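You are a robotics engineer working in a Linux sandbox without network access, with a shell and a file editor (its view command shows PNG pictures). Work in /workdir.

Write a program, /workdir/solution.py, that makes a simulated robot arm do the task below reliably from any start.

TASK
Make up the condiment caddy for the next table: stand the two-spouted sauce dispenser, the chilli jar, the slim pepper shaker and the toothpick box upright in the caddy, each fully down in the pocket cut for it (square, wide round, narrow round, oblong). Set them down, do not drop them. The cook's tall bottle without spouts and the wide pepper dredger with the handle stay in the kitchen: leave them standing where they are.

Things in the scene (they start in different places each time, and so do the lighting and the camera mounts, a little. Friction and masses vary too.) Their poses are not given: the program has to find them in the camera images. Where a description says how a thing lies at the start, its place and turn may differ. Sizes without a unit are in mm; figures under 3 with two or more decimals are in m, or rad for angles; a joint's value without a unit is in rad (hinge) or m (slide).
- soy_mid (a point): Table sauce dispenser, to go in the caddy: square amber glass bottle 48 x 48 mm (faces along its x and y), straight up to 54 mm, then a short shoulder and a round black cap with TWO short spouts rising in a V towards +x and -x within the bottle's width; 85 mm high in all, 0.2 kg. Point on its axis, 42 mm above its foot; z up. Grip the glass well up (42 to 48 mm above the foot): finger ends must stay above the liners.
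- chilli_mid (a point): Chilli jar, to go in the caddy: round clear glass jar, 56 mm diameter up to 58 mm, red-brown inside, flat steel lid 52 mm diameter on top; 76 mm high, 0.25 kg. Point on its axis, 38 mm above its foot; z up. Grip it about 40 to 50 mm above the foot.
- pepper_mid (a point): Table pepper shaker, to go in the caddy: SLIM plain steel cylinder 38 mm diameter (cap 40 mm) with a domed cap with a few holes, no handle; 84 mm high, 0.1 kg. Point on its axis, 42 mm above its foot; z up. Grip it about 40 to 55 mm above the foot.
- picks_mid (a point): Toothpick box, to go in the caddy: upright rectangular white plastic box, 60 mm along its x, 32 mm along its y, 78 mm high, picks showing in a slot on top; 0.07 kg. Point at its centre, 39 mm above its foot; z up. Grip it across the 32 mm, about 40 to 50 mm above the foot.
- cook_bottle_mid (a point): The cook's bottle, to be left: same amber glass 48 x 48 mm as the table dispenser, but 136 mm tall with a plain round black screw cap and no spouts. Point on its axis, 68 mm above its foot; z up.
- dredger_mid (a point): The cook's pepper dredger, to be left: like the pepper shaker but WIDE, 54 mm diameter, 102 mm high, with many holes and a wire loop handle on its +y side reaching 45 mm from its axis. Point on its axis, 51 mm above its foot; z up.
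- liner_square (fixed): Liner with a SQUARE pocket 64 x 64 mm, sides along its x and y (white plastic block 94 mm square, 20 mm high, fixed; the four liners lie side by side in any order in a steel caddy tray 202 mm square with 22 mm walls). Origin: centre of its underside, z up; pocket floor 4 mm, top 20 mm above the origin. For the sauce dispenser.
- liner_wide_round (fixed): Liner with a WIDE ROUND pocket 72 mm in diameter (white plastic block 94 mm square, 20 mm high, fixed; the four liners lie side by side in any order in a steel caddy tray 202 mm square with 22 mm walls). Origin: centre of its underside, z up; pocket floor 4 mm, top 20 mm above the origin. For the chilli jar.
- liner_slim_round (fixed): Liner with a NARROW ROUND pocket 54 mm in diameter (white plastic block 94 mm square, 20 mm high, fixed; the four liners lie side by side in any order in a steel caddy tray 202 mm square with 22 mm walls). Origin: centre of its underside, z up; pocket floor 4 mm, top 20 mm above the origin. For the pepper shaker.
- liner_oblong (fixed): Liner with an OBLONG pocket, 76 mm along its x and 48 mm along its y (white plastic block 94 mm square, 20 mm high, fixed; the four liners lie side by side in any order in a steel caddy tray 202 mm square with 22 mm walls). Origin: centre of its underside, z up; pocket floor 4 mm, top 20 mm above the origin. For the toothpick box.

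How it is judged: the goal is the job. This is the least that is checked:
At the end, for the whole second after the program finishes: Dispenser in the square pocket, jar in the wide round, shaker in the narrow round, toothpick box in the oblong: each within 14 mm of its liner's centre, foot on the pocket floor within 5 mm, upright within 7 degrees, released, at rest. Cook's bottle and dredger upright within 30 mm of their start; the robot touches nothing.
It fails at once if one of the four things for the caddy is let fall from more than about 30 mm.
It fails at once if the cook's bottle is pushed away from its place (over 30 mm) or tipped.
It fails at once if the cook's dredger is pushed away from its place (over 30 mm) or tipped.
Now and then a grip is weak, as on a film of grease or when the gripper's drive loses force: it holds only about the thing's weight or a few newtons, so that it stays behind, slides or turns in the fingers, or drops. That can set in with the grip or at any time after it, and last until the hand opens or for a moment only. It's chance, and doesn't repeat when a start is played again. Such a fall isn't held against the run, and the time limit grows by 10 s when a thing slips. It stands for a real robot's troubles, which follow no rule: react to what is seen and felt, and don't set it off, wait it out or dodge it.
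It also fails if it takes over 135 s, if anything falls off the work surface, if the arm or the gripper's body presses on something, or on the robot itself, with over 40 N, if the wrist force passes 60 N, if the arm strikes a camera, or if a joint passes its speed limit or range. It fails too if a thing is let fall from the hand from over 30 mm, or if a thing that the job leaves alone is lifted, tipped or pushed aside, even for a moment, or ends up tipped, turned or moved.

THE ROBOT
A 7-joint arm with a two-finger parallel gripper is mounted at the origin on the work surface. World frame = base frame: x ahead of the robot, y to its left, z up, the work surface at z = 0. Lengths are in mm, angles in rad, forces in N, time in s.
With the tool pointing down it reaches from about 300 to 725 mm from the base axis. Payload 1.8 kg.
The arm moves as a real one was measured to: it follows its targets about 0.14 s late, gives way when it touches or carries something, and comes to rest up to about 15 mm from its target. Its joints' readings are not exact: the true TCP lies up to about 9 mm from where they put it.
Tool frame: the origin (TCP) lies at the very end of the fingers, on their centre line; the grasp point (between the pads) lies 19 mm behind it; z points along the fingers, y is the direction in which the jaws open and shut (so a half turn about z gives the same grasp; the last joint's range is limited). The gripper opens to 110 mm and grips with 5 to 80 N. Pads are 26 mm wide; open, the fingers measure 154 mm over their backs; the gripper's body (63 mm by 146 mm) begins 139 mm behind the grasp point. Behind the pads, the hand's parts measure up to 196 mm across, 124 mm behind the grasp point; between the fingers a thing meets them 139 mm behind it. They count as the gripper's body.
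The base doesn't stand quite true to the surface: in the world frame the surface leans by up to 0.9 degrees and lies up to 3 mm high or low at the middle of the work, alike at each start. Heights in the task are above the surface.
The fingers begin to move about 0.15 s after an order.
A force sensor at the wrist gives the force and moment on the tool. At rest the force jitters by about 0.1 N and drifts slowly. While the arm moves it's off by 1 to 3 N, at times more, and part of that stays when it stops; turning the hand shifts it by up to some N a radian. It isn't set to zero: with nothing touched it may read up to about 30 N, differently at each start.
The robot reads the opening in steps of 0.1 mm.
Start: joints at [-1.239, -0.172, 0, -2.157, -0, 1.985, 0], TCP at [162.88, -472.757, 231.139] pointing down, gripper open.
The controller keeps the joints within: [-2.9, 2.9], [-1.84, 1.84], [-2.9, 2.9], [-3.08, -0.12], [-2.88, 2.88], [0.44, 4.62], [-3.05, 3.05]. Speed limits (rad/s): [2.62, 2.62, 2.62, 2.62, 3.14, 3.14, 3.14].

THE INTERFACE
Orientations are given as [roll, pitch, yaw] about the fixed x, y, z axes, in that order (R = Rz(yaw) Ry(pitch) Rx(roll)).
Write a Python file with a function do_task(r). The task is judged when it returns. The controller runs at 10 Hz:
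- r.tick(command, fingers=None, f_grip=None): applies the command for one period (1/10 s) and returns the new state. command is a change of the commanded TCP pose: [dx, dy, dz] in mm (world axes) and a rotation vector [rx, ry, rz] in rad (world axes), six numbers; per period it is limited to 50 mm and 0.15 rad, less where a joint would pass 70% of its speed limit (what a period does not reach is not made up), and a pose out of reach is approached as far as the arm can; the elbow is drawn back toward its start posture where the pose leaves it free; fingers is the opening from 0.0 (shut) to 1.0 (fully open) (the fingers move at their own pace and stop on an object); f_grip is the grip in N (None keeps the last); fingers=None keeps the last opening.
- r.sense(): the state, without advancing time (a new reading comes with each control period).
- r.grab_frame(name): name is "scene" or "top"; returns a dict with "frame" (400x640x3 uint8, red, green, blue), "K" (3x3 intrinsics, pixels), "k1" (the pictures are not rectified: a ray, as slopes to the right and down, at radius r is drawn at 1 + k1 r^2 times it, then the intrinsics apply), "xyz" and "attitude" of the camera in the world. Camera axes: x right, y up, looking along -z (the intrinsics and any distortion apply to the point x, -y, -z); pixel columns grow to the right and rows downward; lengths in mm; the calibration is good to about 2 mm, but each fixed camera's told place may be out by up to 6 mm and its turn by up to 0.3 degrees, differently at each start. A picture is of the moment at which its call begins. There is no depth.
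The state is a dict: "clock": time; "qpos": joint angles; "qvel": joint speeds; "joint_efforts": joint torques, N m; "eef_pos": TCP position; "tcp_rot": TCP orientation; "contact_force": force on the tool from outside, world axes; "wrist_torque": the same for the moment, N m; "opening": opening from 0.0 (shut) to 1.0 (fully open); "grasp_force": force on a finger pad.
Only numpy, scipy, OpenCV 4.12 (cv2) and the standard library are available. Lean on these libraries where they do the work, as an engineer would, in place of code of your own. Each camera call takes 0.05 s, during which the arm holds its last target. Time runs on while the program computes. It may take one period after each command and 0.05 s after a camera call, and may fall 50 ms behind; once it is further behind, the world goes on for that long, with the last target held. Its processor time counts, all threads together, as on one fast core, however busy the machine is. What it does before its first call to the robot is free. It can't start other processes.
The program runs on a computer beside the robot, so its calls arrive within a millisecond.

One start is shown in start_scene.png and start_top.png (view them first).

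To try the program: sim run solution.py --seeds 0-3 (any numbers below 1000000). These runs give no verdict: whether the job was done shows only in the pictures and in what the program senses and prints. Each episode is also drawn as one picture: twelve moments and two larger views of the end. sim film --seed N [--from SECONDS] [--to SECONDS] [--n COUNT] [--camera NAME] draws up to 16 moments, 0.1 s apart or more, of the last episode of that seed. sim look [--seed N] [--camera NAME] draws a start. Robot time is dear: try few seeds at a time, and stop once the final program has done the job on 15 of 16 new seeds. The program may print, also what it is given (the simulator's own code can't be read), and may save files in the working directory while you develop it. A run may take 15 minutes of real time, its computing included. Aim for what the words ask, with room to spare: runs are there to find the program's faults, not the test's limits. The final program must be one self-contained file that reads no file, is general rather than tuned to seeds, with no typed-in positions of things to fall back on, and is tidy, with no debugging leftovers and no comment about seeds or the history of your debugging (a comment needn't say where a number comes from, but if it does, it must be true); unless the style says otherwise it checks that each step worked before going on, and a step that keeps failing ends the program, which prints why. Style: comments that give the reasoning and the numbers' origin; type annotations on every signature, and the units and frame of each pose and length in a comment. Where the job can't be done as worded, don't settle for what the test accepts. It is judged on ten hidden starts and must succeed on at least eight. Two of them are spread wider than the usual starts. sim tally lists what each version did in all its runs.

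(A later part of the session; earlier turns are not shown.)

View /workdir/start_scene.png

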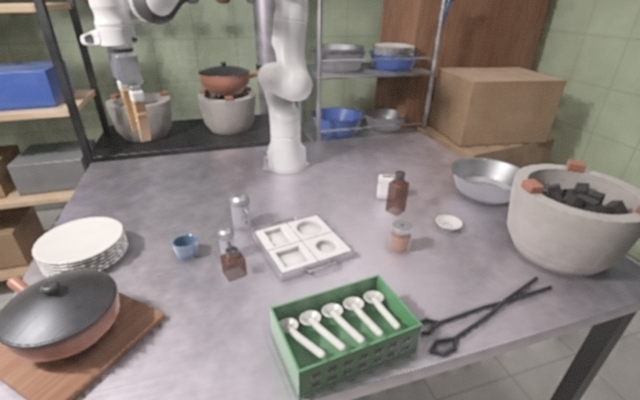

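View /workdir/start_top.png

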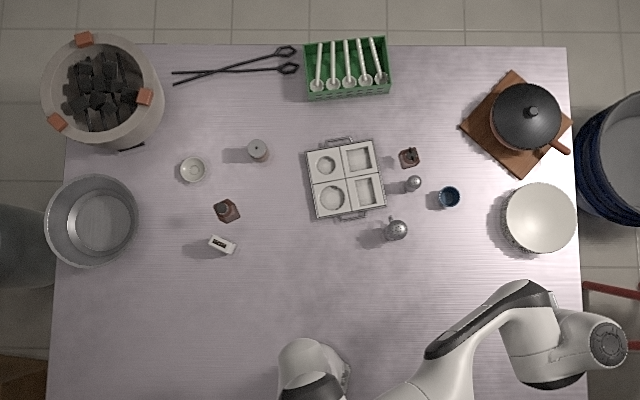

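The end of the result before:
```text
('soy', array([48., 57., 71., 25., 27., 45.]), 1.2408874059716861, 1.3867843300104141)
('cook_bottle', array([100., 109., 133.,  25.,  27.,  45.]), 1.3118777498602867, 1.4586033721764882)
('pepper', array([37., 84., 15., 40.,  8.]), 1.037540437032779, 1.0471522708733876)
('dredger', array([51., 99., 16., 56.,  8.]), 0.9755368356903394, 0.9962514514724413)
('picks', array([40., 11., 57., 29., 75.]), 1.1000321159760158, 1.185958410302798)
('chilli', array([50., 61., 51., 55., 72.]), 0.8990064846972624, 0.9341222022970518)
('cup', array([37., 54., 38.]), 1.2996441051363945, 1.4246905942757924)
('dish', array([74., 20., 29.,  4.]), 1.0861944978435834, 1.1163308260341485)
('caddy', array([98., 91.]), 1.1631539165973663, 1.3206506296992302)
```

```bash
cd /workdir; python3 - <<'E'
s=open('p1.py').read()
a=s.index('@dataclass\nclass Shape');b=s.index('def turn(')
s=s[:a]+'''@dataclass
class Shape:
    """What a thing looks like and the room it takes; mm in its own frame (origin at the foot, z up)."""
    solids: list[Array] = field(default_factory=list)  # convex parts; each may hide those after it
    rims: list[Array] = field(default_factory=list)  # closed edges on its top
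    tints: list[tuple[int, float, Array]] = field(default_factory=list)  # channel, weight, points
    size: tuple[float, float, float] = (0.0, 0.0, 0.0)  # along x, y and z
    period: float = 0.0  # turn after which it looks the same, rad; 0 if it is round

    @property
    def radius(self) -> float:
        """Radius (mm) of the upright cylinder that contains it."""
        return float(np.hypot(*self.size[:2]) if self.period else self.size[0]) / 2


def bottle(straight: float, neck: float, top: float, height: float) -> Shape:
    """Amber bottle; heights (mm) of the straight glass, the cap's foot, the cap's top, and in all."""
    glass = np.vstack([rect(45, 45, 1), rect(45, 45, straight), ring(27, neck)])
    cap = np.vstack([ring(25, neck), ring(25, top)])
    amber = np.vstack([rect(36, 36, z) for z in np.linspace(8, straight - 4, 4)])
    return Shape([glass, cap], [], [(WARM, 0.5, amber), (LIGHT, -0.2, ring(14, top)[::4])],
                 (48, 48, height), np.pi / 2)


def steel_pot(diameter: float, height: float, room: float) -> Shape:
    """Steel cylinder under a slightly wider domed cap; `room` is its width with any handle (mm)."""
    cap = np.vstack([ring(diameter + 2, height - 23), dome(diameter + 2, height - 15, height)])
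    body = np.vstack([ring(diameter - 1, 1), ring(diameter - 1, height - 15)])
    return Shape([cap, body], size=(room, room, height))


# `size` is from the task's description. The outlines were fitted to pictures, in which most edges
# show about 1.5 mm inside their nominal place. The cup and the dish are not described: they were
# measured in pictures, and are modelled so that the hand avoids them and nothing is mistaken for them.
SHAPES = {
    "soy": bottle(50, 58, 72, 85),
    "cook_bottle": bottle(101, 110, 134, 136),
    "picks": Shape([np.vstack([rect(57, 29, 1), rect(57, 29, 77)])], [rect(57, 29, 77), rect(40, 11, 77)],
                   [(LIGHT, -0.4, np.vstack([rect(30, 3, 77), rect(10, 3, 77)])),
                    (LIGHT, 0.3, np.vstack([rect(49, 21, 77), rect(16, 21, 77)]))], (60, 32, 78), np.pi),
    "chilli": Shape([np.vstack([ring(50, 62), ring(50, 74)]), np.vstack([ring(52, 1), ring(52, 56)])],
                    [ring(50, 74)], [(WARM, 0.5, np.vstack([ring(46, 12), ring(46, 36)])[::3])], (56, 56, 76)),
    "pepper": steel_pot(38, 84, 40),
    "dredger": steel_pot(53, 101, 90),
    "cup": Shape([np.vstack([ring(37, 1), ring(54, 40)])], [ring(54, 40)],
                 [(WARM, -0.6, ring(36, 36)[::2])], (60, 60, 45)),
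    "dish": Shape([ring(74, 20)], [ring(29, 4)], [], (78, 78, 22)),
}

PITCH = 96.0  # between liner centres, measured in pictures, mm
LINER_TOP = 22.0  # above the table, level with the tray's walls, mm
POCKET_FLOOR = LINER_TOP - 16  # above the table, mm
QUARTERS = rect(PITCH, PITCH, 0)  # liner centres, mm, caddy's frame
POCKETS = {"soy": rect(64, 64, LINER_TOP), "chilli": ring(72, LINER_TOP),
           "pepper": ring(54, LINER_TOP), "picks": rect(76, 48, LINER_TOP)}
# The seams between the liners show as a dark cross, which blur widens to about 7 mm.
SEAMS = np.array([p for t in np.linspace(-84, 84, 12) for p in ((t, 0, LINER_TOP), (0, t, LINER_TOP))])
CADDY = Shape([], [rect(91, 91, LINER_TOP) + q for q in rect(98, 98, 0)],
              [(LIGHT, -0.5, SEAMS), (LIGHT, 0.5, np.vstack([SEAMS + [8, 8, 0], SEAMS - [8, 8, 0]]))],
              (202, 202, LINER_TOP), np.pi / 2)

# One finger's thickness (mm) at distances (mm) behind the TCP: 22 and 43 follow from the hand's
# stated widths, the others were measured in pictures.
FINGER_BACK = np.array([0.0, 40.0, 85.0, 143.0])
FINGER_THICKNESS = np.array([3.0, 22.0, 38.0, 43.0])
PAD_WIDTH = 26.0  # mm
# The ends of the shut fingers, mm, tool frame.
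FINGER_TIPS = Shape([np.vstack([rect(PAD_WIDTH - 2, 1, -1), rect(PAD_WIDTH - 2, 42, -40), rect(PAD_WIDTH - 2, 72, -85)])],
                    [], [(WARM, 0.3, np.vstack([rect(14, 1, -10), rect(14, 10, -22)])),
                         (WARM, -0.3, np.vstack([rect(14, 1, 8), rect(42, 1, -15)]))])


'''+s[b:]
s=s.replace("hulls[:i]:  # solids are listed so that each may hide those after it","hulls[:i]:")
s=s.replace("A `pose` of a thing is (x, y, yaw) of its foot on the table.","The `pose` of a thing is (x, y, yaw, height of its underside above the table).")
open('p1.py','w').write(s)

s=open('p2.py').read()
a=s.index('    def template(self')
s=s[:a]+'''    def template(self, name: str, shape: Shape, pose: Array, spacing: float = 1.0) -> Template:
        """Template of `shape` at `pose` for the camera `name`, with points `spacing` pixels apart."""
        return make_template(self.calibration.cameras[name], shape, turn(pose[2]),
                             self.calibration.on_table(pose[:2], pose[3]), spacing)

    def shifts(self, shape: Shape, xy: Array, offsets: Array) -> Array:
        """Pixel shifts in the top picture when `shape` is moved from `xy` by `offsets` (N x 2, mm)."""
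        points = self.calibration.on_table(xy + np.vstack([[0, 0], offsets]), 0.6 * shape.size[2])
        pixels = self.calibration.cameras["top"].project(points)
        return pixels[1:] - pixels[0]

    def refine(self, shape: Shape, pose: Array) -> tuple[Array, float]:
        """Best pose within about 10 mm of `pose` in the top picture, and its score."""
        score = 0.0
        for step in (2.0, 1.0, 0.4):
            offsets = square_grid(3 * step, step)
            shifts = self.shifts(shape, pose[:2], offsets)
            # A step of turn moves the corners about as far as a step of place.
            turns = 1.5 * step / shape.radius * (np.arange(-2, 3) if shape.period else np.zeros(1))
            table = np.array([self.template("top", shape, pose + [0, 0, t, 0]).scores(self.cues["top"], shifts)
                              for t in turns])
            i, j = np.unravel_index(table.argmax(), table.shape)
            pose, score = pose + [*offsets[j], turns[i], 0], float(table[i, j])
        return pose, score

    def side_match(self, shape: Shape, pose: Array, slack: float) -> tuple[Array, float]:
        """Best shift within `slack` (pixels) of `shape` at `pose` in the scene picture, and its score."""
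        return best_shift(self.template("scene", shape, pose), self.cues["scene"], slack)

    def peaks(self, shape: Shape, count: int, step: float = 4.0) -> list[Array]:
        """The `count` best separate poses of `shape` in the top picture, on a grid of `step` mm."""
        offsets = square_grid((TILE - step) / 2, step)
        turns = max(1, int(shape.period * shape.radius / (2.2 * step)))
        found = []
        for centre in square_grid(10 * TILE, TILE):
            if not within_reach(centre, TILE / 2):
                continue
            shifts = self.shifts(shape, centre, offsets)
            for yaw in np.arange(turns) * shape.period / turns:
                template = self.template("top", shape, np.r_[centre, yaw, 0], 1 + shape.radius / 25)
                scores = template.scores(self.blurred, shifts)
                found.append((scores.max(), *(centre + offsets[scores.argmax()]), yaw, 0.0))
        peaks: list[Array] = []
        for pose in np.array(sorted(found, reverse=True))[:, 1:]:
            if len(peaks) < count and within_reach(pose, 0) and all(apart(pose, p) > 20 for p in peaks):
                peaks.append(pose)
        return peaks

    def add_landmark(self, shape: Shape, pose: Array, height: float, slack: float) -> None:
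        """Tie the cameras together at the point `height` (mm) up a thing found in the top picture."""
        shift, score = self.side_match(shape, pose, slack)
        if score > 0.4:  # less means that it is hidden or lost in glare
            cameras, point = self.calibration.cameras, self.calibration.on_table(pose[:2], height)
            self.calibration.landmarks.append(
                (height, cameras["top"].project(point), cameras["scene"].project(point) + shift))

    def add_sighting(self, name: str, state: dict[str, Any]) -> bool:
        """Find the tips of the shut fingers with the camera `name`; False if they do not show."""
        camera, tcp = self.calibration.cameras[name], state["eef_pos"]
        cues = self.photograph(name, 2)
        template = make_template(camera, FINGER_TIPS, Rotation.from_euler("xyz", state["tcp_rot"]).as_matrix(), tcp, 0.7)
        # Only the last 35 mm count: further up, the outline is that of other parts of the hand.
        pixel = camera.project(tcp)
        near = np.hypot(*(template.pixels - pixel).T) < 35 * camera.K[0, 0] / np.linalg.norm(camera.xyz - tcp)
        tips = Template(template.pixels[near], template.weights[near])
        tips.weights[:, :2] /= np.hypot(*tips.weights[:, :2].T).sum()
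        # Edges that were there before the hand came must not attract the search.
        rough, _ = best_shift(tips, cues - 0.6 * self.cues[name], 9.0)
        fine, score = best_shift(Template(tips.pixels + rough, tips.weights), cues, 0.5)
        if score > 0.45:
            self.calibration.sightings.append((name, tcp, jacobian(state["qpos"], tcp), pixel + rough + fine))
        return score > 0.45

    def find_caddy(self) -> Array:
        """Pose of the caddy."""
        pose, score = max((self.refine(CADDY, peak) for peak in self.peaks(CADDY, 3, step=7.0)),
                          key=lambda found: found[1])
        if score < 0.6:  # a clear view scores about 1.1
            raise Failure("the caddy is not to be seen")
        return pose

    def find_pockets(self, caddy: Array) -> dict[str, Array]:
        """For each item, its pose when it stands in its pocket."""
        spots = caddy[:2] + (QUARTERS @ turn(caddy[2]).T)[:, :2]
        fits = {}
        for (name, rim), (i, spot) in itertools.product(POCKETS.items(), enumerate(spots)):
            trials = [np.r_[spot, caddy[2] + yaw, 0] for yaw in (0, np.pi / 2)]
            scores = [best_shift(self.template("top", Shape(rims=[rim]), trial), self.cues["top"], 0.0)[1]
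                      for trial in trials]
            fits[name, i] = max(scores), trials[np.argmax(scores)] + [0, 0, 0, POCKET_FLOOR]
        order = max(itertools.permutations(range(4)),
                    key=lambda order: sum(fits[key][0] for key in zip(POCKETS, order)))
        return {name: fits[name, i][1] for name, i in zip(POCKETS, order)}

    def rate(self, shape: Shape, pose: Array) -> Find:
        """Refine `pose` and score it in both pictures; the scene view is softer and counts less."""
        pose, score = self.refine(shape, pose)
        return Find(shape, pose, score + 0.7 * self.side_match(shape, pose, 1.5)[1])

    def find_things(self, caddy: Array) -> dict[str, Find]:
        """All the things that stand round the caddy."""
        options = {}
        for name, shape in SHAPES.items():
            peaks = [p for p in self.peaks(shape, 16) if distance_to(CADDY, caddy, p[None, :2])[0] > 10]
            options[name] = [self.rate(shape, peak) for peak in peaks[:8]]
        return assign(options)


@dataclass
class Find:
    """A shape matched at a pose."""
    shape: Shape
    pose: Array
    score: float


NOTHING_THERE = 0.45  # what bare table and shadows score in both pictures together


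def assign(options: dict[str, list[Find]]) -> dict[str, Find]:
    """The choice of at most one find for each name, no two in one place, that scores most.

    A shape also fits the wrong things a little (the jar fits the dredger), so the choice is made
    for all together: finds are grouped by place, and names are matched to places.
    """
    places: list[Array] = []
    best: dict[tuple[int, int], Find] = {}
    finds = [(row, find) for row, found in enumerate(options.values()) for find in found]
    for row, find in sorted(finds, key=lambda entry: -entry[1].score):
        column = next((i for i, place in enumerate(places) if apart(place, find.pose) < 46), len(places))
        if column == len(places):
            places.append(find.pose)
        best.setdefault((row, column), find)
    gain = np.zeros((len(options), len(places)))
    for key, find in best.items():
        gain[key] = max(find.score - NOTHING_THERE, 0)
    names = list(options)
    return {names[row]: best[row, column]
            for row, column in zip(*optimize.linear_sum_assignment(gain, maximize=True)) if gain[row, column] > 0}


def best_shift(template: Template, cues: Array, slack: float) -> tuple[Array, float]:
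    """Shift (pixels) within about `slack` at which `template` matches best, and the score there."""
    shifts = square_grid(slack, 0.5)
    shifts = shifts[template.scores(cues, shifts).argmax()] + square_grid(0.4, 0.1)
    scores = template.scores(cues, shifts)
    return shifts[scores.argmax()], float(scores.max())


def apart(a: Array, b: Array) -> float:
    """Level distance (mm) between two poses or points."""
    return float(np.hypot(a[0] - b[0], a[1] - b[1]))


def within_reach(point: Array, slack: float) -> bool:
    """Whether a point (mm, world) lies in front of the arm and in its range, give or take `slack`."""
    return point[0] > 220 - slack and REACH[0] - slack < np.hypot(*point[:2]) < REACH[1] + slack


def distance_to(shape: Shape, pose: Array, points: Array) -> Array:
    """Level distance (mm) of world points from the outline of `shape` at `pose`; negative inside."""
    local = (points[:, :2] - pose[:2]) @ turn(pose[2])[:2, :2]
    if not shape.period:
        return np.hypot(*local.T) - shape.radius
    beyond = np.abs(local) - np.array(shape.size[:2]) / 2
    return np.hypot(*np.maximum(beyond, 0).T) + np.minimum(beyond.max(1), 0)
'''
open('p2.py','w').write(s)

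s=open('tv.py').read()
a=s.index('    c,P=e.find');b=s.index('    ims=[]')
s=s[:a]+'''    c=e.find_caddy();P=e.find_pockets(c);t1=time.process_time()-t
    e.add_landmark(V.CADDY,c,22,9);e.calibration.solve()
    c,cs=e.refine(V.CADDY,c)
    O={};old=V.assign
    def hook(o):O.update(o);return old(o)
    V.assign=hook;F=e.find_things(c);V.assign=old;T={n:f.pose for n,f in F.items()}
    for n,f in F.items():
        if n not in('cup','dish'):e.add_landmark(f.shape,f.pose,f.shape.size[2]*.6,2.5)
    e.calibration.solve();mis=e.calibration.misfits(e.calibration.unknowns)
    txt=f'{t1:.1f} {time.process_time()-t:.1f}s cad {cs:.2f} lm {len(mis)} {np.abs(mis).max():.1f} {np.round(e.calibration.table*[1,1e3,1e3],1)} '
    tot=sum(f.score-V.NOTHING_THERE for f in F.values())
    for n in V.SHAPES:
        if n not in T: txt+=n+' NONE ';continue
        o=dict(O);o[n]=[f for f in O[n] if V.apart(f.pose,T[n])>46]
        m=tot-sum(f.score-V.NOTHING_THERE for f in old(o).values())
        txt+=f'{n[:4]} {F[n].score:.2f}/{m:.2f}{"!" if m<.2 else " "} '
'''+s[b:]
s=s.replace("(n,V.Shape(rims=[V.POCKETS[n]]),p)","(n,V.Shape(rims=[V.POCKETS[n]]),p*[1,1,1,0])")
open('tv.py','w').write(s)
E
export OMP_NUM_THREADS=1 OPENBLAS_NUM_THREADS=1; cat p1.py p2.py > v.py; python3 tv.py 'range(72)'
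```

```text
0 1.1 3.5s cad 1.24 lm 6 0.4 [-1.   3.8  3.3] soy 2.10/0.94  cook 2.13/1.25  pick 1.68/1.15  chil 1.06/0.51  pepp 0.99/0.54  dred 0.86/0.41  cup 2.30/1.71  dish 1.13/0.68  
1 1.0 3.4s cad 1.23 lm 7 1.3 [0.8 3.2 4.8] soy 2.05/0.94  cook 2.07/0.94  pick 1.73/0.93  chil 1.11/0.66  pepp 0.97/0.52  dred 0.96/0.51  cup 2.08/1.36  dish 0.74/0.29  
2 1.0 3.5s cad 1.22 lm 5 0.3 [0.4 3.2 4.8] soy 2.01/1.10  cook 2.28/1.47  pick 2.02/1.14  chil 1.20/0.49  pepp 0.72/0.27  dred 0.81/0.34  cup 2.02/1.25  dish 1.19/0.74  
3 1.0 3.5s cad 1.21 lm 6 0.4 [-0.4 -1.5 -0.4] soy 2.13/1.25  cook 1.96/1.25  pick 1.35/0.60  chil 1.02/0.43  pepp 1.00/0.55  dred 0.77/0.32  cup 2.10/1.47  dish 1.03/0.58  
4 1.0 3.4s cad 1.17 lm 7 0.8 [ 0.6  3.6 -0.6] soy 2.10/1.15  cook 2.14/1.14  pick 1.70/1.15  chil 0.98/0.53  pepp 1.20/0.75  dred 0.95/0.50  cup 2.17/1.51  dish 0.87/0.42  
5 1.1 3.5s cad 1.24 lm 7 0.5 [0.  2.6 0.5] soy 2.01/0.97  cook 2.05/1.28  pick 1.67/0.81  chil 1.14/0.69  pepp 0.77/0.32  dred 0.92/0.47  cup 2.20/1.69  dish 1.19/0.74  
6 1.0 3.5s cad 1.13 lm 6 0.5 [0.1 8.7 4.1] soy 1.99/1.23  cook 2.05/1.21  pick 1.68/0.96  chil 0.96/0.51  pepp 1.10/0.65  dred 0.64/0.19! cup 2.05/1.34  dish 1.11/0.66  
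7 1.0 3.6s cad 1.18 lm 5 0.7 [0.3 1.  1.2] soy 1.97/1.31  cook 2.01/1.33  pick 1.87/1.28  chil 1.16/0.65  pepp 0.68/0.23  dred 0.86/0.41  cup 2.18/1.52  dish 0.97/0.52  
8 1.0 3.5s cad 1.14 lm 5 0.7 [-1.2  7.7 -0.7] soy 2.01/1.28  cook 2.16/1.10  pick 1.77/1.22  chil 1.08/0.61  pepp 0.83/0.38  dred 0.86/0.41  cup 2.16/1.52  dish 0.91/0.46  
9 1.0 3.4s cad 1.25 lm 6 0.5 [0.5 6.1 3.1] soy 2.13/1.28  cook 2.27/1.32  pick 2.09/1.25  chil 1.12/0.67  pepp 0.80/0.35  dred 0.78/0.33  cup 1.93/1.38  dish 0.95/0.50  
10 1.1 3.5s cad 1.22 lm 7 0.4 [-0.3  5.2  3. ] soy 1.77/0.85  cook 2.09/1.15  pick 1.59/1.07  chil 1.03/0.58  pepp 0.92/0.47  dred 0.96/0.51  cup 2.10/1.38  dish 0.67/0.22  
11 1.0 3.4s cad 1.11 lm 7 1.9 [-0.7  1.1  3. ] soy 2.20/1.15  cook 2.26/1.14  pick 2.00/1.44  chil 0.85/0.40  pepp 0.67/0.22  dred 0.99/0.54  cup 2.20/1.50  dish 1.03/0.58  
12 1.0 3.5s cad 1.17 lm 6 0.8 [-0.8  2.5 -1.4] soy 1.80/1.05  cook 1.97/1.06  pick 1.60/0.95  chil 0.89/0.37  pepp 0.87/0.42  dred 0.90/0.37  cup 1.98/1.41  dish 0.96/0.51  
13 1.0 3.4s cad 1.21 lm 6 1.1 [-1.  -2.7  6.2] soy 2.27/1.07  cook 2.03/1.29  pick 1.82/1.25  chil 1.06/0.61  pepp 0.80/0.35  dred 0.83/0.38  cup 2.13/1.32  dish 0.99/0.54  
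14 1.0 3.4s cad 0.71 lm 5 0.8 [-0.3  0.1  0.6] soy 1.81/1.04  cook 2.11/1.10  pick 1.60/0.83  chil 1.14/0.53  pepp 0.95/0.50  dred 0.90/0.41  cup 1.54/0.92  dish 1.08/0.59  
15 1.0 3.5s cad 1.19 lm 7 0.6 [-0.6 -4.4  2.4] soy 1.95/1.03  cook 2.12/1.08  pick 1.67/1.00  chil 1.10/0.65  pepp 0.91/0.46  dred 1.09/0.64  cup 2.05/1.56  dish 0.80/0.35  
16 1.0 3.4s cad 1.16 lm 6 0.4 [-0.8 -0.1  4.3] soy 2.10/1.12  cook 2.19/1.28  pick 1.49/0.83  chil 1.20/0.75  pepp 0.78/0.33  dred 1.04/0.59  cup 1.97/1.44  dish 1.10/0.65  
17 1.0 3.4s cad 1.18 lm 4 0.2 [-0.4  1.4 -0.1] soy 2.03/0.81  cook 0.65/0.20  pick 1.38/0.61  chil 1.06/0.55  pepp 0.80/0.35  dred 0.77/0.32  cup 2.09/1.39  dish 0.90/0.38  
18 1.0 3.5s cad 1.20 lm 5 1.0 [-0.5  1.   3.6] soy 1.97/1.35  cook 2.13/1.46  pick 1.87/1.12  chil 0.97/0.52  pepp 0.91/0.46  dred 0.87/0.42  cup 2.19/1.52  dish 1.17/0.72  
19 1.0 3.4s cad 1.11 lm 7 2.5 [-0.9  0.8  3.6] soy 2.00/0.90  cook 1.87/1.14  pick 1.41/0.76  chil 0.93/0.48  pepp 0.92/0.47  dred 1.00/0.55  cup 2.26/1.64  dish 1.00/0.55  
20 1.0 3.3s cad 0.81 lm 4 0.5 [-0.6 -0.9  2.2] soy 2.19/1.30  cook 2.22/1.47  pick 1.45/0.58  chil 1.26/0.46  pepp 0.86/0.41  dred 0.75/0.30  cup 2.19/1.46  dish 0.93/0.39  
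21 1.0 3.4s cad 1.15 lm 6 1.3 [-0.8  5.9  0.4] soy 2.14/1.31  cook 2.11/1.32  pick 1.68/1.18  chil 0.94/0.49  pepp 0.88/0.43  dred 0.68/0.23  cup 2.07/1.19  dish 0.95/0.50  
22 1.0 3.3s cad 1.17 lm 7 0.4 [-0.9  0.6  0.9] soy 2.21/1.32  cook 2.22/1.55  pick 1.41/0.83  chil 1.28/0.66  pepp 1.06/0.60  dred 0.85/0.40  cup 2.20/1.34  dish 1.07/0.62  
23 0.9 3.2s cad 1.20 lm 5 1.9 [-0.7 -7.5  3.6] soy 2.22/1.04  cook 2.21/1.28  pick 1.63/1.05  chil 0.84/0.31  pepp 0.80/0.35  dred 0.72/0.27  cup 2.28/1.55  dish 0.97/0.52  
24 1.0 3.3s cad 1.16 lm 5 0.1 [-0.3  2.4 -0.2] soy 2.10/1.19  cook 2.22/1.17  pick 1.79/1.15  chil 0.90/0.38  pepp 0.67/0.22  dred 0.79/0.34  cup 2.23/1.61  dish 1.01/0.56  
25 1.0 3.3s cad 1.11 lm 5 1.4 [-0.6  5.2  4.4] soy 1.95/1.33  cook 1.93/1.28  pick 1.60/1.10  chil 1.04/0.58  pepp 0.72/0.27  dred 0.79/0.34  cup 2.10/1.37  dish 1.08/0.63  
26 1.0 3.4s cad 0.61 lm 3 3.2 [ 0.1  5.6 10.8] soy 1.60/0.34  cook 1.68/0.34  pick 1.30/0.26  chil 0.93/0.28  pepp 0.68/0.23  dred 0.50/0.05! cup 1.83/0.99  dish 0.77/0.32  
27 0.9 3.2s cad 1.19 lm 6 0.5 [-0.7  1.   4.1] soy 1.90/1.05  cook 2.09/1.28  pick 1.44/0.82  chil 1.01/0.56  pepp 0.94/0.49  dred 0.86/0.41  cup 2.17/1.44  dish 1.11/0.66  
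28 0.9 3.2s cad 1.18 lm 7 0.3 [-0.8  3.2  1.3] soy 1.96/1.28  cook 2.06/1.41  pick 1.86/1.18  chil 1.03/0.58  pepp 0.89/0.44  dred 1.04/0.59  cup 2.09/1.64  dish 0.88/0.43  
29 0.9 3.3s cad 1.20 lm 7 0.5 [-0.4 -3.8  5.4] soy 2.11/1.26  cook 2.18/1.26  pick 1.95/1.34  chil 1.15/0.70  pepp 0.73/0.28  dred 0.92/0.47  cup 2.07/1.48  dish 1.13/0.68  
30 1.0 3.4s cad 1.25 lm 7 0.7 [-0.6 -0.1  0.4] soy 1.69/0.92  cook 2.19/0.94  pick 1.92/1.11  chil 0.94/0.47  pepp 0.90/0.45  dred 0.90/0.45  cup 2.00/1.32  dish 1.17/0.72  
31 1.0 3.4s cad 1.12 lm 7 0.8 [-1.   5.6  6.2] soy 2.24/1.04  cook 2.30/1.21  pick 1.63/0.86  chil 0.76/0.31  pepp 0.69/0.24  dred 1.19/0.74  cup 2.27/1.71  dish 1.13/0.68  
32 0.9 3.3s cad 1.19 lm 7 0.9 [-0.8  1.1  0.6] soy 2.25/1.18  cook 2.25/1.17  pick 1.36/0.79  chil 0.87/0.42  pepp 1.01/0.56  dred 1.13/0.68  cup 2.02/1.57  dish 1.06/0.61  
33 0.9 3.2s cad 1.14 lm 6 0.5 [-0.6  6.7  3.9] soy 1.86/0.94  cook 2.15/1.36  pick 1.75/1.20  chil 1.03/0.39  pepp 0.84/0.39  dred 0.71/0.26  cup 1.86/1.12  dish 1.13/0.68  
34 0.9 3.3s cad 1.15 lm 6 0.7 [-0.4  3.5 -4.1] soy 2.05/1.09  cook 2.07/1.44  pick 1.93/1.25  chil 1.05/0.60  pepp 0.95/0.50  dred 0.91/0.46  cup 1.87/1.32  dish 0.78/0.33  
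35 1.0 3.5s cad 1.22 lm 6 0.8 [-0.4 -4.6 -0.3] soy 2.16/1.23  cook 1.94/1.25  pick 1.44/0.86  chil 1.23/0.50  pepp 1.02/0.57  dred 0.79/0.34  cup 2.19/1.67  dish 1.10/0.65  
36 1.0 3.6s cad 1.21 lm 6 1.1 [-0.6  5.8 -0.3] soy 2.10/1.13  cook 1.97/1.11  pick 1.65/1.14  chil 0.94/0.49  pepp 0.88/0.43  dred 0.82/0.37  cup 2.22/1.60  dish 0.94/0.49  
37 1.0 3.3s cad 0.79 lm 3 3.5 [ -0.   -5.1 -10.7] soy 1.71/0.10! cook 1.11/0.10! pick 1.19/0.38  chil 0.73/0.24  pepp 0.56/0.03! dredger NONE cup 1.66/0.81  dish 0.77/0.28  
38 1.0 3.4s cad 1.21 lm 6 0.5 [-0.3 -3.9  5.3] soy 2.15/1.25  cook 1.99/1.25  pick 1.62/0.93  chil 1.07/0.62  pepp 0.79/0.34  dred 0.84/0.39  cup 2.08/1.63  dish 1.07/0.62  
39 1.0 3.3s cad 1.18 lm 7 0.3 [-0.6  2.   1.7] soy 1.80/1.12  cook 1.93/1.24  pick 1.74/1.06  chil 1.22/0.77  pepp 0.79/0.34  dred 0.82/0.37  cup 1.94/1.30  dish 1.03/0.57  
40 0.9 3.3s cad 1.21 lm 6 0.6 [-1.3 -0.8  6.7] soy 2.13/1.00  cook 1.94/1.18  pick 1.58/1.02  chil 0.86/0.41  pepp 0.96/0.51  dred 0.89/0.44  cup 2.21/1.76  dish 0.78/0.33  
41 1.0 3.4s cad 1.10 lm 6 0.7 [-0.8  3.2  4.5] soy 1.94/1.20  cook 2.34/1.37  pick 1.64/0.82  chil 0.91/0.46  pepp 0.75/0.30  dred 1.02/0.57  cup 2.19/1.66  dish 1.03/0.58  
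42 0.9 3.4s cad 1.17 lm 5 2.4 [-0.5  0.3  2.2] soy 2.12/0.94  cook 2.17/1.03  pick 1.33/0.50  chil 0.85/0.31  pepp 0.65/0.20  dred 0.69/0.24  cup 2.05/1.34  dish 0.91/0.46  
43 1.0 3.4s cad 1.18 lm 7 0.8 [-1.1  7.   4.2] soy 1.66/0.58  cook 1.98/0.90  pick 1.85/1.30  chil 0.75/0.30  pepp 0.84/0.39  dred 0.85/0.39  cup 2.05/1.57  dish 1.18/0.73  
44 0.9 3.3s cad 1.23 lm 5 0.7 [-0.3  4.8  3.7] soy 1.96/1.13  cook 2.22/1.17  pick 1.80/0.88  chil 1.12/0.67  pepp 0.96/0.51  dred 0.86/0.41  cup 2.11/1.52  dish 0.99/0.54  
45 0.9 3.2s cad 1.18 lm 6 0.3 [-0.7  0.1 -0. ] soy 1.97/1.05  cook 1.92/0.82  pick 1.96/1.06  chil 0.96/0.36  pepp 0.89/0.44  dredger NONE cup 1.96/1.01  dish 1.19/0.63  
46 1.0 3.4s cad 1.19 lm 6 0.5 [-0.6  2.9 -3.3] soy 1.78/1.03  cook 2.33/1.17  pick 1.66/0.90  chil 1.24/0.79  pepp 0.94/0.49  dred 0.98/0.53  cup 2.03/1.57  dish 1.06/0.61  
47 1.0 3.4s cad 1.21 lm 6 0.3 [-0.6 -1.4  1.5] soy 2.11/1.18  cook 2.10/1.01  pick 1.65/0.77  chil 0.96/0.45  pepp 0.98/0.53  dred 0.80/0.35  cup 1.80/1.19  dish 1.02/0.57  
48 1.0 3.4s cad 1.15 lm 7 2.0 [-0.7  3.4  6. ] soy 2.18/1.15  cook 2.09/1.38  pick 1.38/0.81  chil 1.21/0.76  pepp 1.20/0.75  dred 1.10/0.65  cup 1.88/1.43  dish 0.91/0.46  
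49 1.0 3.3s cad 1.13 lm 7 1.2 [-0.4  2.9  4.3] soy 1.72/1.01  cook 2.31/1.30  pick 1.59/0.96  chil 0.99/0.47  pepp 0.91/0.46  dred 0.88/0.43  cup 2.19/1.56  dish 1.15/0.70  
50 0.9 3.2s cad 1.14 lm 5 0.6 [-0.5  3.4  2. ] soy 1.94/1.14  cook 2.11/1.29  pick 1.79/0.82  chil 1.10/0.56  pepp 0.87/0.42  dred 0.72/0.27  cup 1.77/1.24  dish 1.11/0.66  
51 1.0 3.4s cad 1.13 lm 6 0.5 [-0.5  4.4 -0.6] soy 2.05/0.96  cook 2.29/1.49  pick 1.49/0.80  chil 1.15/0.56  pepp 0.93/0.48  dred 0.86/0.41  cup 1.98/1.35  dish 1.08/0.63  
52 0.9 3.3s cad 1.20 lm 6 0.3 [-0.6 -6.8  4.3] soy 2.22/1.30  cook 2.17/1.40  pick 1.45/0.81  chil 1.19/0.61  pepp 0.98/0.53  dred 0.77/0.32  cup 2.10/1.40  dish 1.04/0.59  
53 1.0 3.4s cad 1.25 lm 6 0.5 [-0.5  1.7 -1.5] soy 2.15/1.11  cook 2.20/1.11  pick 1.91/1.02  chil 1.18/0.61  pepp 0.80/0.35  dred 0.72/0.27  cup 2.22/1.46  dish 1.04/0.59  
54 1.0 3.4s cad 1.21 lm 7 0.7 [-0.8 -0.8 -0.9] soy 2.09/1.37  cook 2.10/1.37  pick 1.97/1.07  chil 1.13/0.68  pepp 0.94/0.49  dred 0.85/0.40  cup 2.08/1.51  dish 0.70/0.25  
55 0.9 3.3s cad 1.17 lm 6 0.5 [-0.5  0.4 -0.9] soy 2.00/1.11  cook 2.05/1.18  pick 1.62/1.07  chil 1.12/0.67  pepp 0.99/0.54  dred 0.80/0.35  cup 2.06/1.36  dish 0.94/0.49  
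56 1.0 3.5s cad 1.14 lm 6 0.5 [-0.7  4.7  1.6] soy 1.94/1.07  cook 2.06/1.15  pick 1.67/1.15  chil 1.06/0.50  pepp 0.96/0.51  dred 0.82/0.37  cup 1.98/1.07  dish 0.85/0.40  
57 1.0 3.5s cad 1.18 lm 5 2.0 [-0.6  2.8  0.6] soy 2.05/0.97  cook 1.93/0.97  pick 1.60/0.94  chil 0.92/0.47  pepp 0.51/0.06! dred 0.89/0.44  cup 2.16/1.63  dish 1.04/0.59  
58 1.0 3.4s cad 0.81 lm 5 0.6 [-0.6 -1.3  3.3] soy 1.82/1.02  cook 2.09/1.24  pick 1.79/1.07  chil 0.95/0.22  pepp 0.71/0.21  dred 0.84/0.24  cup 2.05/1.20  dish 0.92/0.39  
59 1.0 3.3s cad 1.19 lm 4 0.4 [-0.7 -2.1 -1. ] soy 2.00/1.13  cook 2.15/1.22  pick 1.23/0.54  chil 1.29/0.78  pepp 0.86/0.41  dred 0.98/0.53  cup 1.60/1.15  dish 0.90/0.45  
60 0.9 3.2s cad 1.20 lm 6 0.7 [-0.3  4.2 -2.4] soy 1.83/1.11  cook 2.10/1.11  pick 1.60/1.03  chil 1.33/0.88  pepp 0.91/0.46  dred 0.98/0.53  cup 2.11/1.26  dish 1.08/0.63  
61 0.9 3.2s cad 1.15 lm 6 0.4 [-0.6  2.4  0.3] soy 2.06/1.38  cook 2.22/1.39  pick 1.68/0.98  chil 1.31/0.71  pepp 0.89/0.44  dred 0.95/0.50  cup 1.97/1.28  dish 1.06/0.61  
62 0.9 3.3s cad 1.18 lm 6 0.6 [-0.6 -1.  -1.4] soy 2.05/1.15  cook 2.15/1.43  pick 1.48/0.92  chil 1.31/0.77  pepp 0.88/0.43  dred 0.80/0.35  cup 1.90/1.23  dish NONE 
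63 0.9 3.2s cad 1.14 lm 6 1.0 [-0.4  2.3  1.9] soy 1.88/1.15  cook 1.83/1.09  pick 1.71/0.86  chil 1.13/0.65  pepp 0.97/0.52  dred 0.72/0.27  cup 2.03/1.39  dish 1.13/0.68  
64 1.0 3.4s cad 1.23 lm 6 0.5 [-0.9  3.1 -1.3] soy 2.06/1.23  cook 2.11/1.27  pick 1.51/0.84  chil 1.08/0.61  pepp 0.91/0.46  dred 0.86/0.41  cup 1.68/1.19  dish 1.14/0.69  
65 0.9 3.2s cad 1.13 lm 5 0.9 [-0.8  1.6  2.9] soy 2.11/1.20  cook 2.12/1.27  pick 1.70/1.08  chil 0.81/0.36  pepp 0.54/0.09! dred 0.64/0.19! cup 1.97/1.16  dish 0.98/0.53  
66 0.9 3.2s cad 1.13 lm 5 0.3 [-0.7 -1.5 -1.1] soy 2.00/1.26  cook 1.99/1.15  pick 1.57/1.04  chil 1.21/0.75  pepp 0.80/0.35  dred 0.77/0.32  cup 1.47/1.02  dish 0.95/0.50  
67 1.0 3.2s cad 1.18 lm 5 0.6 [-0.9  3.   2.9] soy 2.12/1.14  cook 2.26/1.21  pick 1.63/0.97  chil 1.19/0.70  pepp 0.80/0.35  dred 0.92/0.47  cup 2.20/1.62  dish 1.01/0.56  
68 0.9 3.2s cad 1.15 lm 6 0.7 [-0.7  3.9  3. ] soy 1.96/1.11  cook 2.19/1.40  pick 1.74/1.12  chil 1.10/0.54  pepp 0.91/0.46  dred 0.87/0.42  cup 2.18/1.46  dish 1.05/0.60  
69 0.9 3.3s cad 1.26 lm 6 0.5 [-0.5 -0.8 -0.8] soy 2.08/1.33  cook 2.14/1.48  pick 1.24/0.36  chil 1.16/0.66  pepp 0.65/0.20  dred 1.02/0.57  cup 2.16/1.55  dish 1.09/0.64  
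70 1.0 3.3s cad 1.14 lm 5 0.3 [-0.4  2.7  1.4] soy 1.96/1.06  cook 2.14/1.31  pick 1.93/1.12  chil 1.08/0.63  pepp 0.89/0.44  dred 0.83/0.38  cup 2.08/1.36  dish 0.91/0.46  
71 0.9 3.3s cad 1.18 lm 6 0.4 [-0.3  1.3  1.9] soy 1.99/1.12  cook 2.20/1.40  pick 1.89/1.25  chil 1.05/0.48  pepp 1.01/0.56  dred 0.79/0.34  cup 2.15/1.47  dish 1.11/0.66
```

```bash
cd /workdir; python3 -c "
from tv import *
R=pickle.load(open('data/res.pkl','rb'))
cv2.imwrite('t.png',np.vstack([R[i][1] for i in (14,17,26,37,45)])[...,::-1])
cv2.imwrite('s.png',np.vstack([R[i][1] for i in (57,62,65,42,20)])[...,::-1])
P=np.array([p for r in R.values() for p in r[2][2].values()]);print(P.min(0),P.max(0),np.percentile(np.hypot(P[:,0],P[:,1]),[0,1,99,100]))
C=np.array([r[2][0] for r in R.values()]);print(C.min(0),C.max(0))
import itertools
print(np.sort([min(V.apart(a,b) for a,b in itertools.combinations(r[2][2].values(),2)) for r in R.values()]).round())
"
```

View /workdir/t.png

View /workdir/s.png

```text
[ 2.29000000e+02 -5.95600000e+02 -1.32582521e-01  0.00000000e+00] [681.        514.          2.9503815   0.       ] [354.172218   439.10471674 732.05612301 752.06183256]
[ 4.84300000e+02 -1.38100000e+02 -2.73041232e-02  0.00000000e+00] [695.5        142.5          1.50690388   0.        ]
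[ 74.  75.  76.  77.  79.  79.  80.  81.  81.  82.  82.  82.  82.  83.
  83.  83.  84.  84.  84.  85.  85.  86.  86.  86.  87.  87.  88.  88.
  88.  88.  89.  90.  90.  91.  92.  92.  92.  92.  92.  93.  93.  94.
  94.  94.  94.  95.  95.  96.  96.  97.  98.  98.  98.  99.  99. 100.
 100. 100. 100. 101. 101. 101. 101. 105. 105. 105. 106. 107. 110. 110.
 111. 122.]
```

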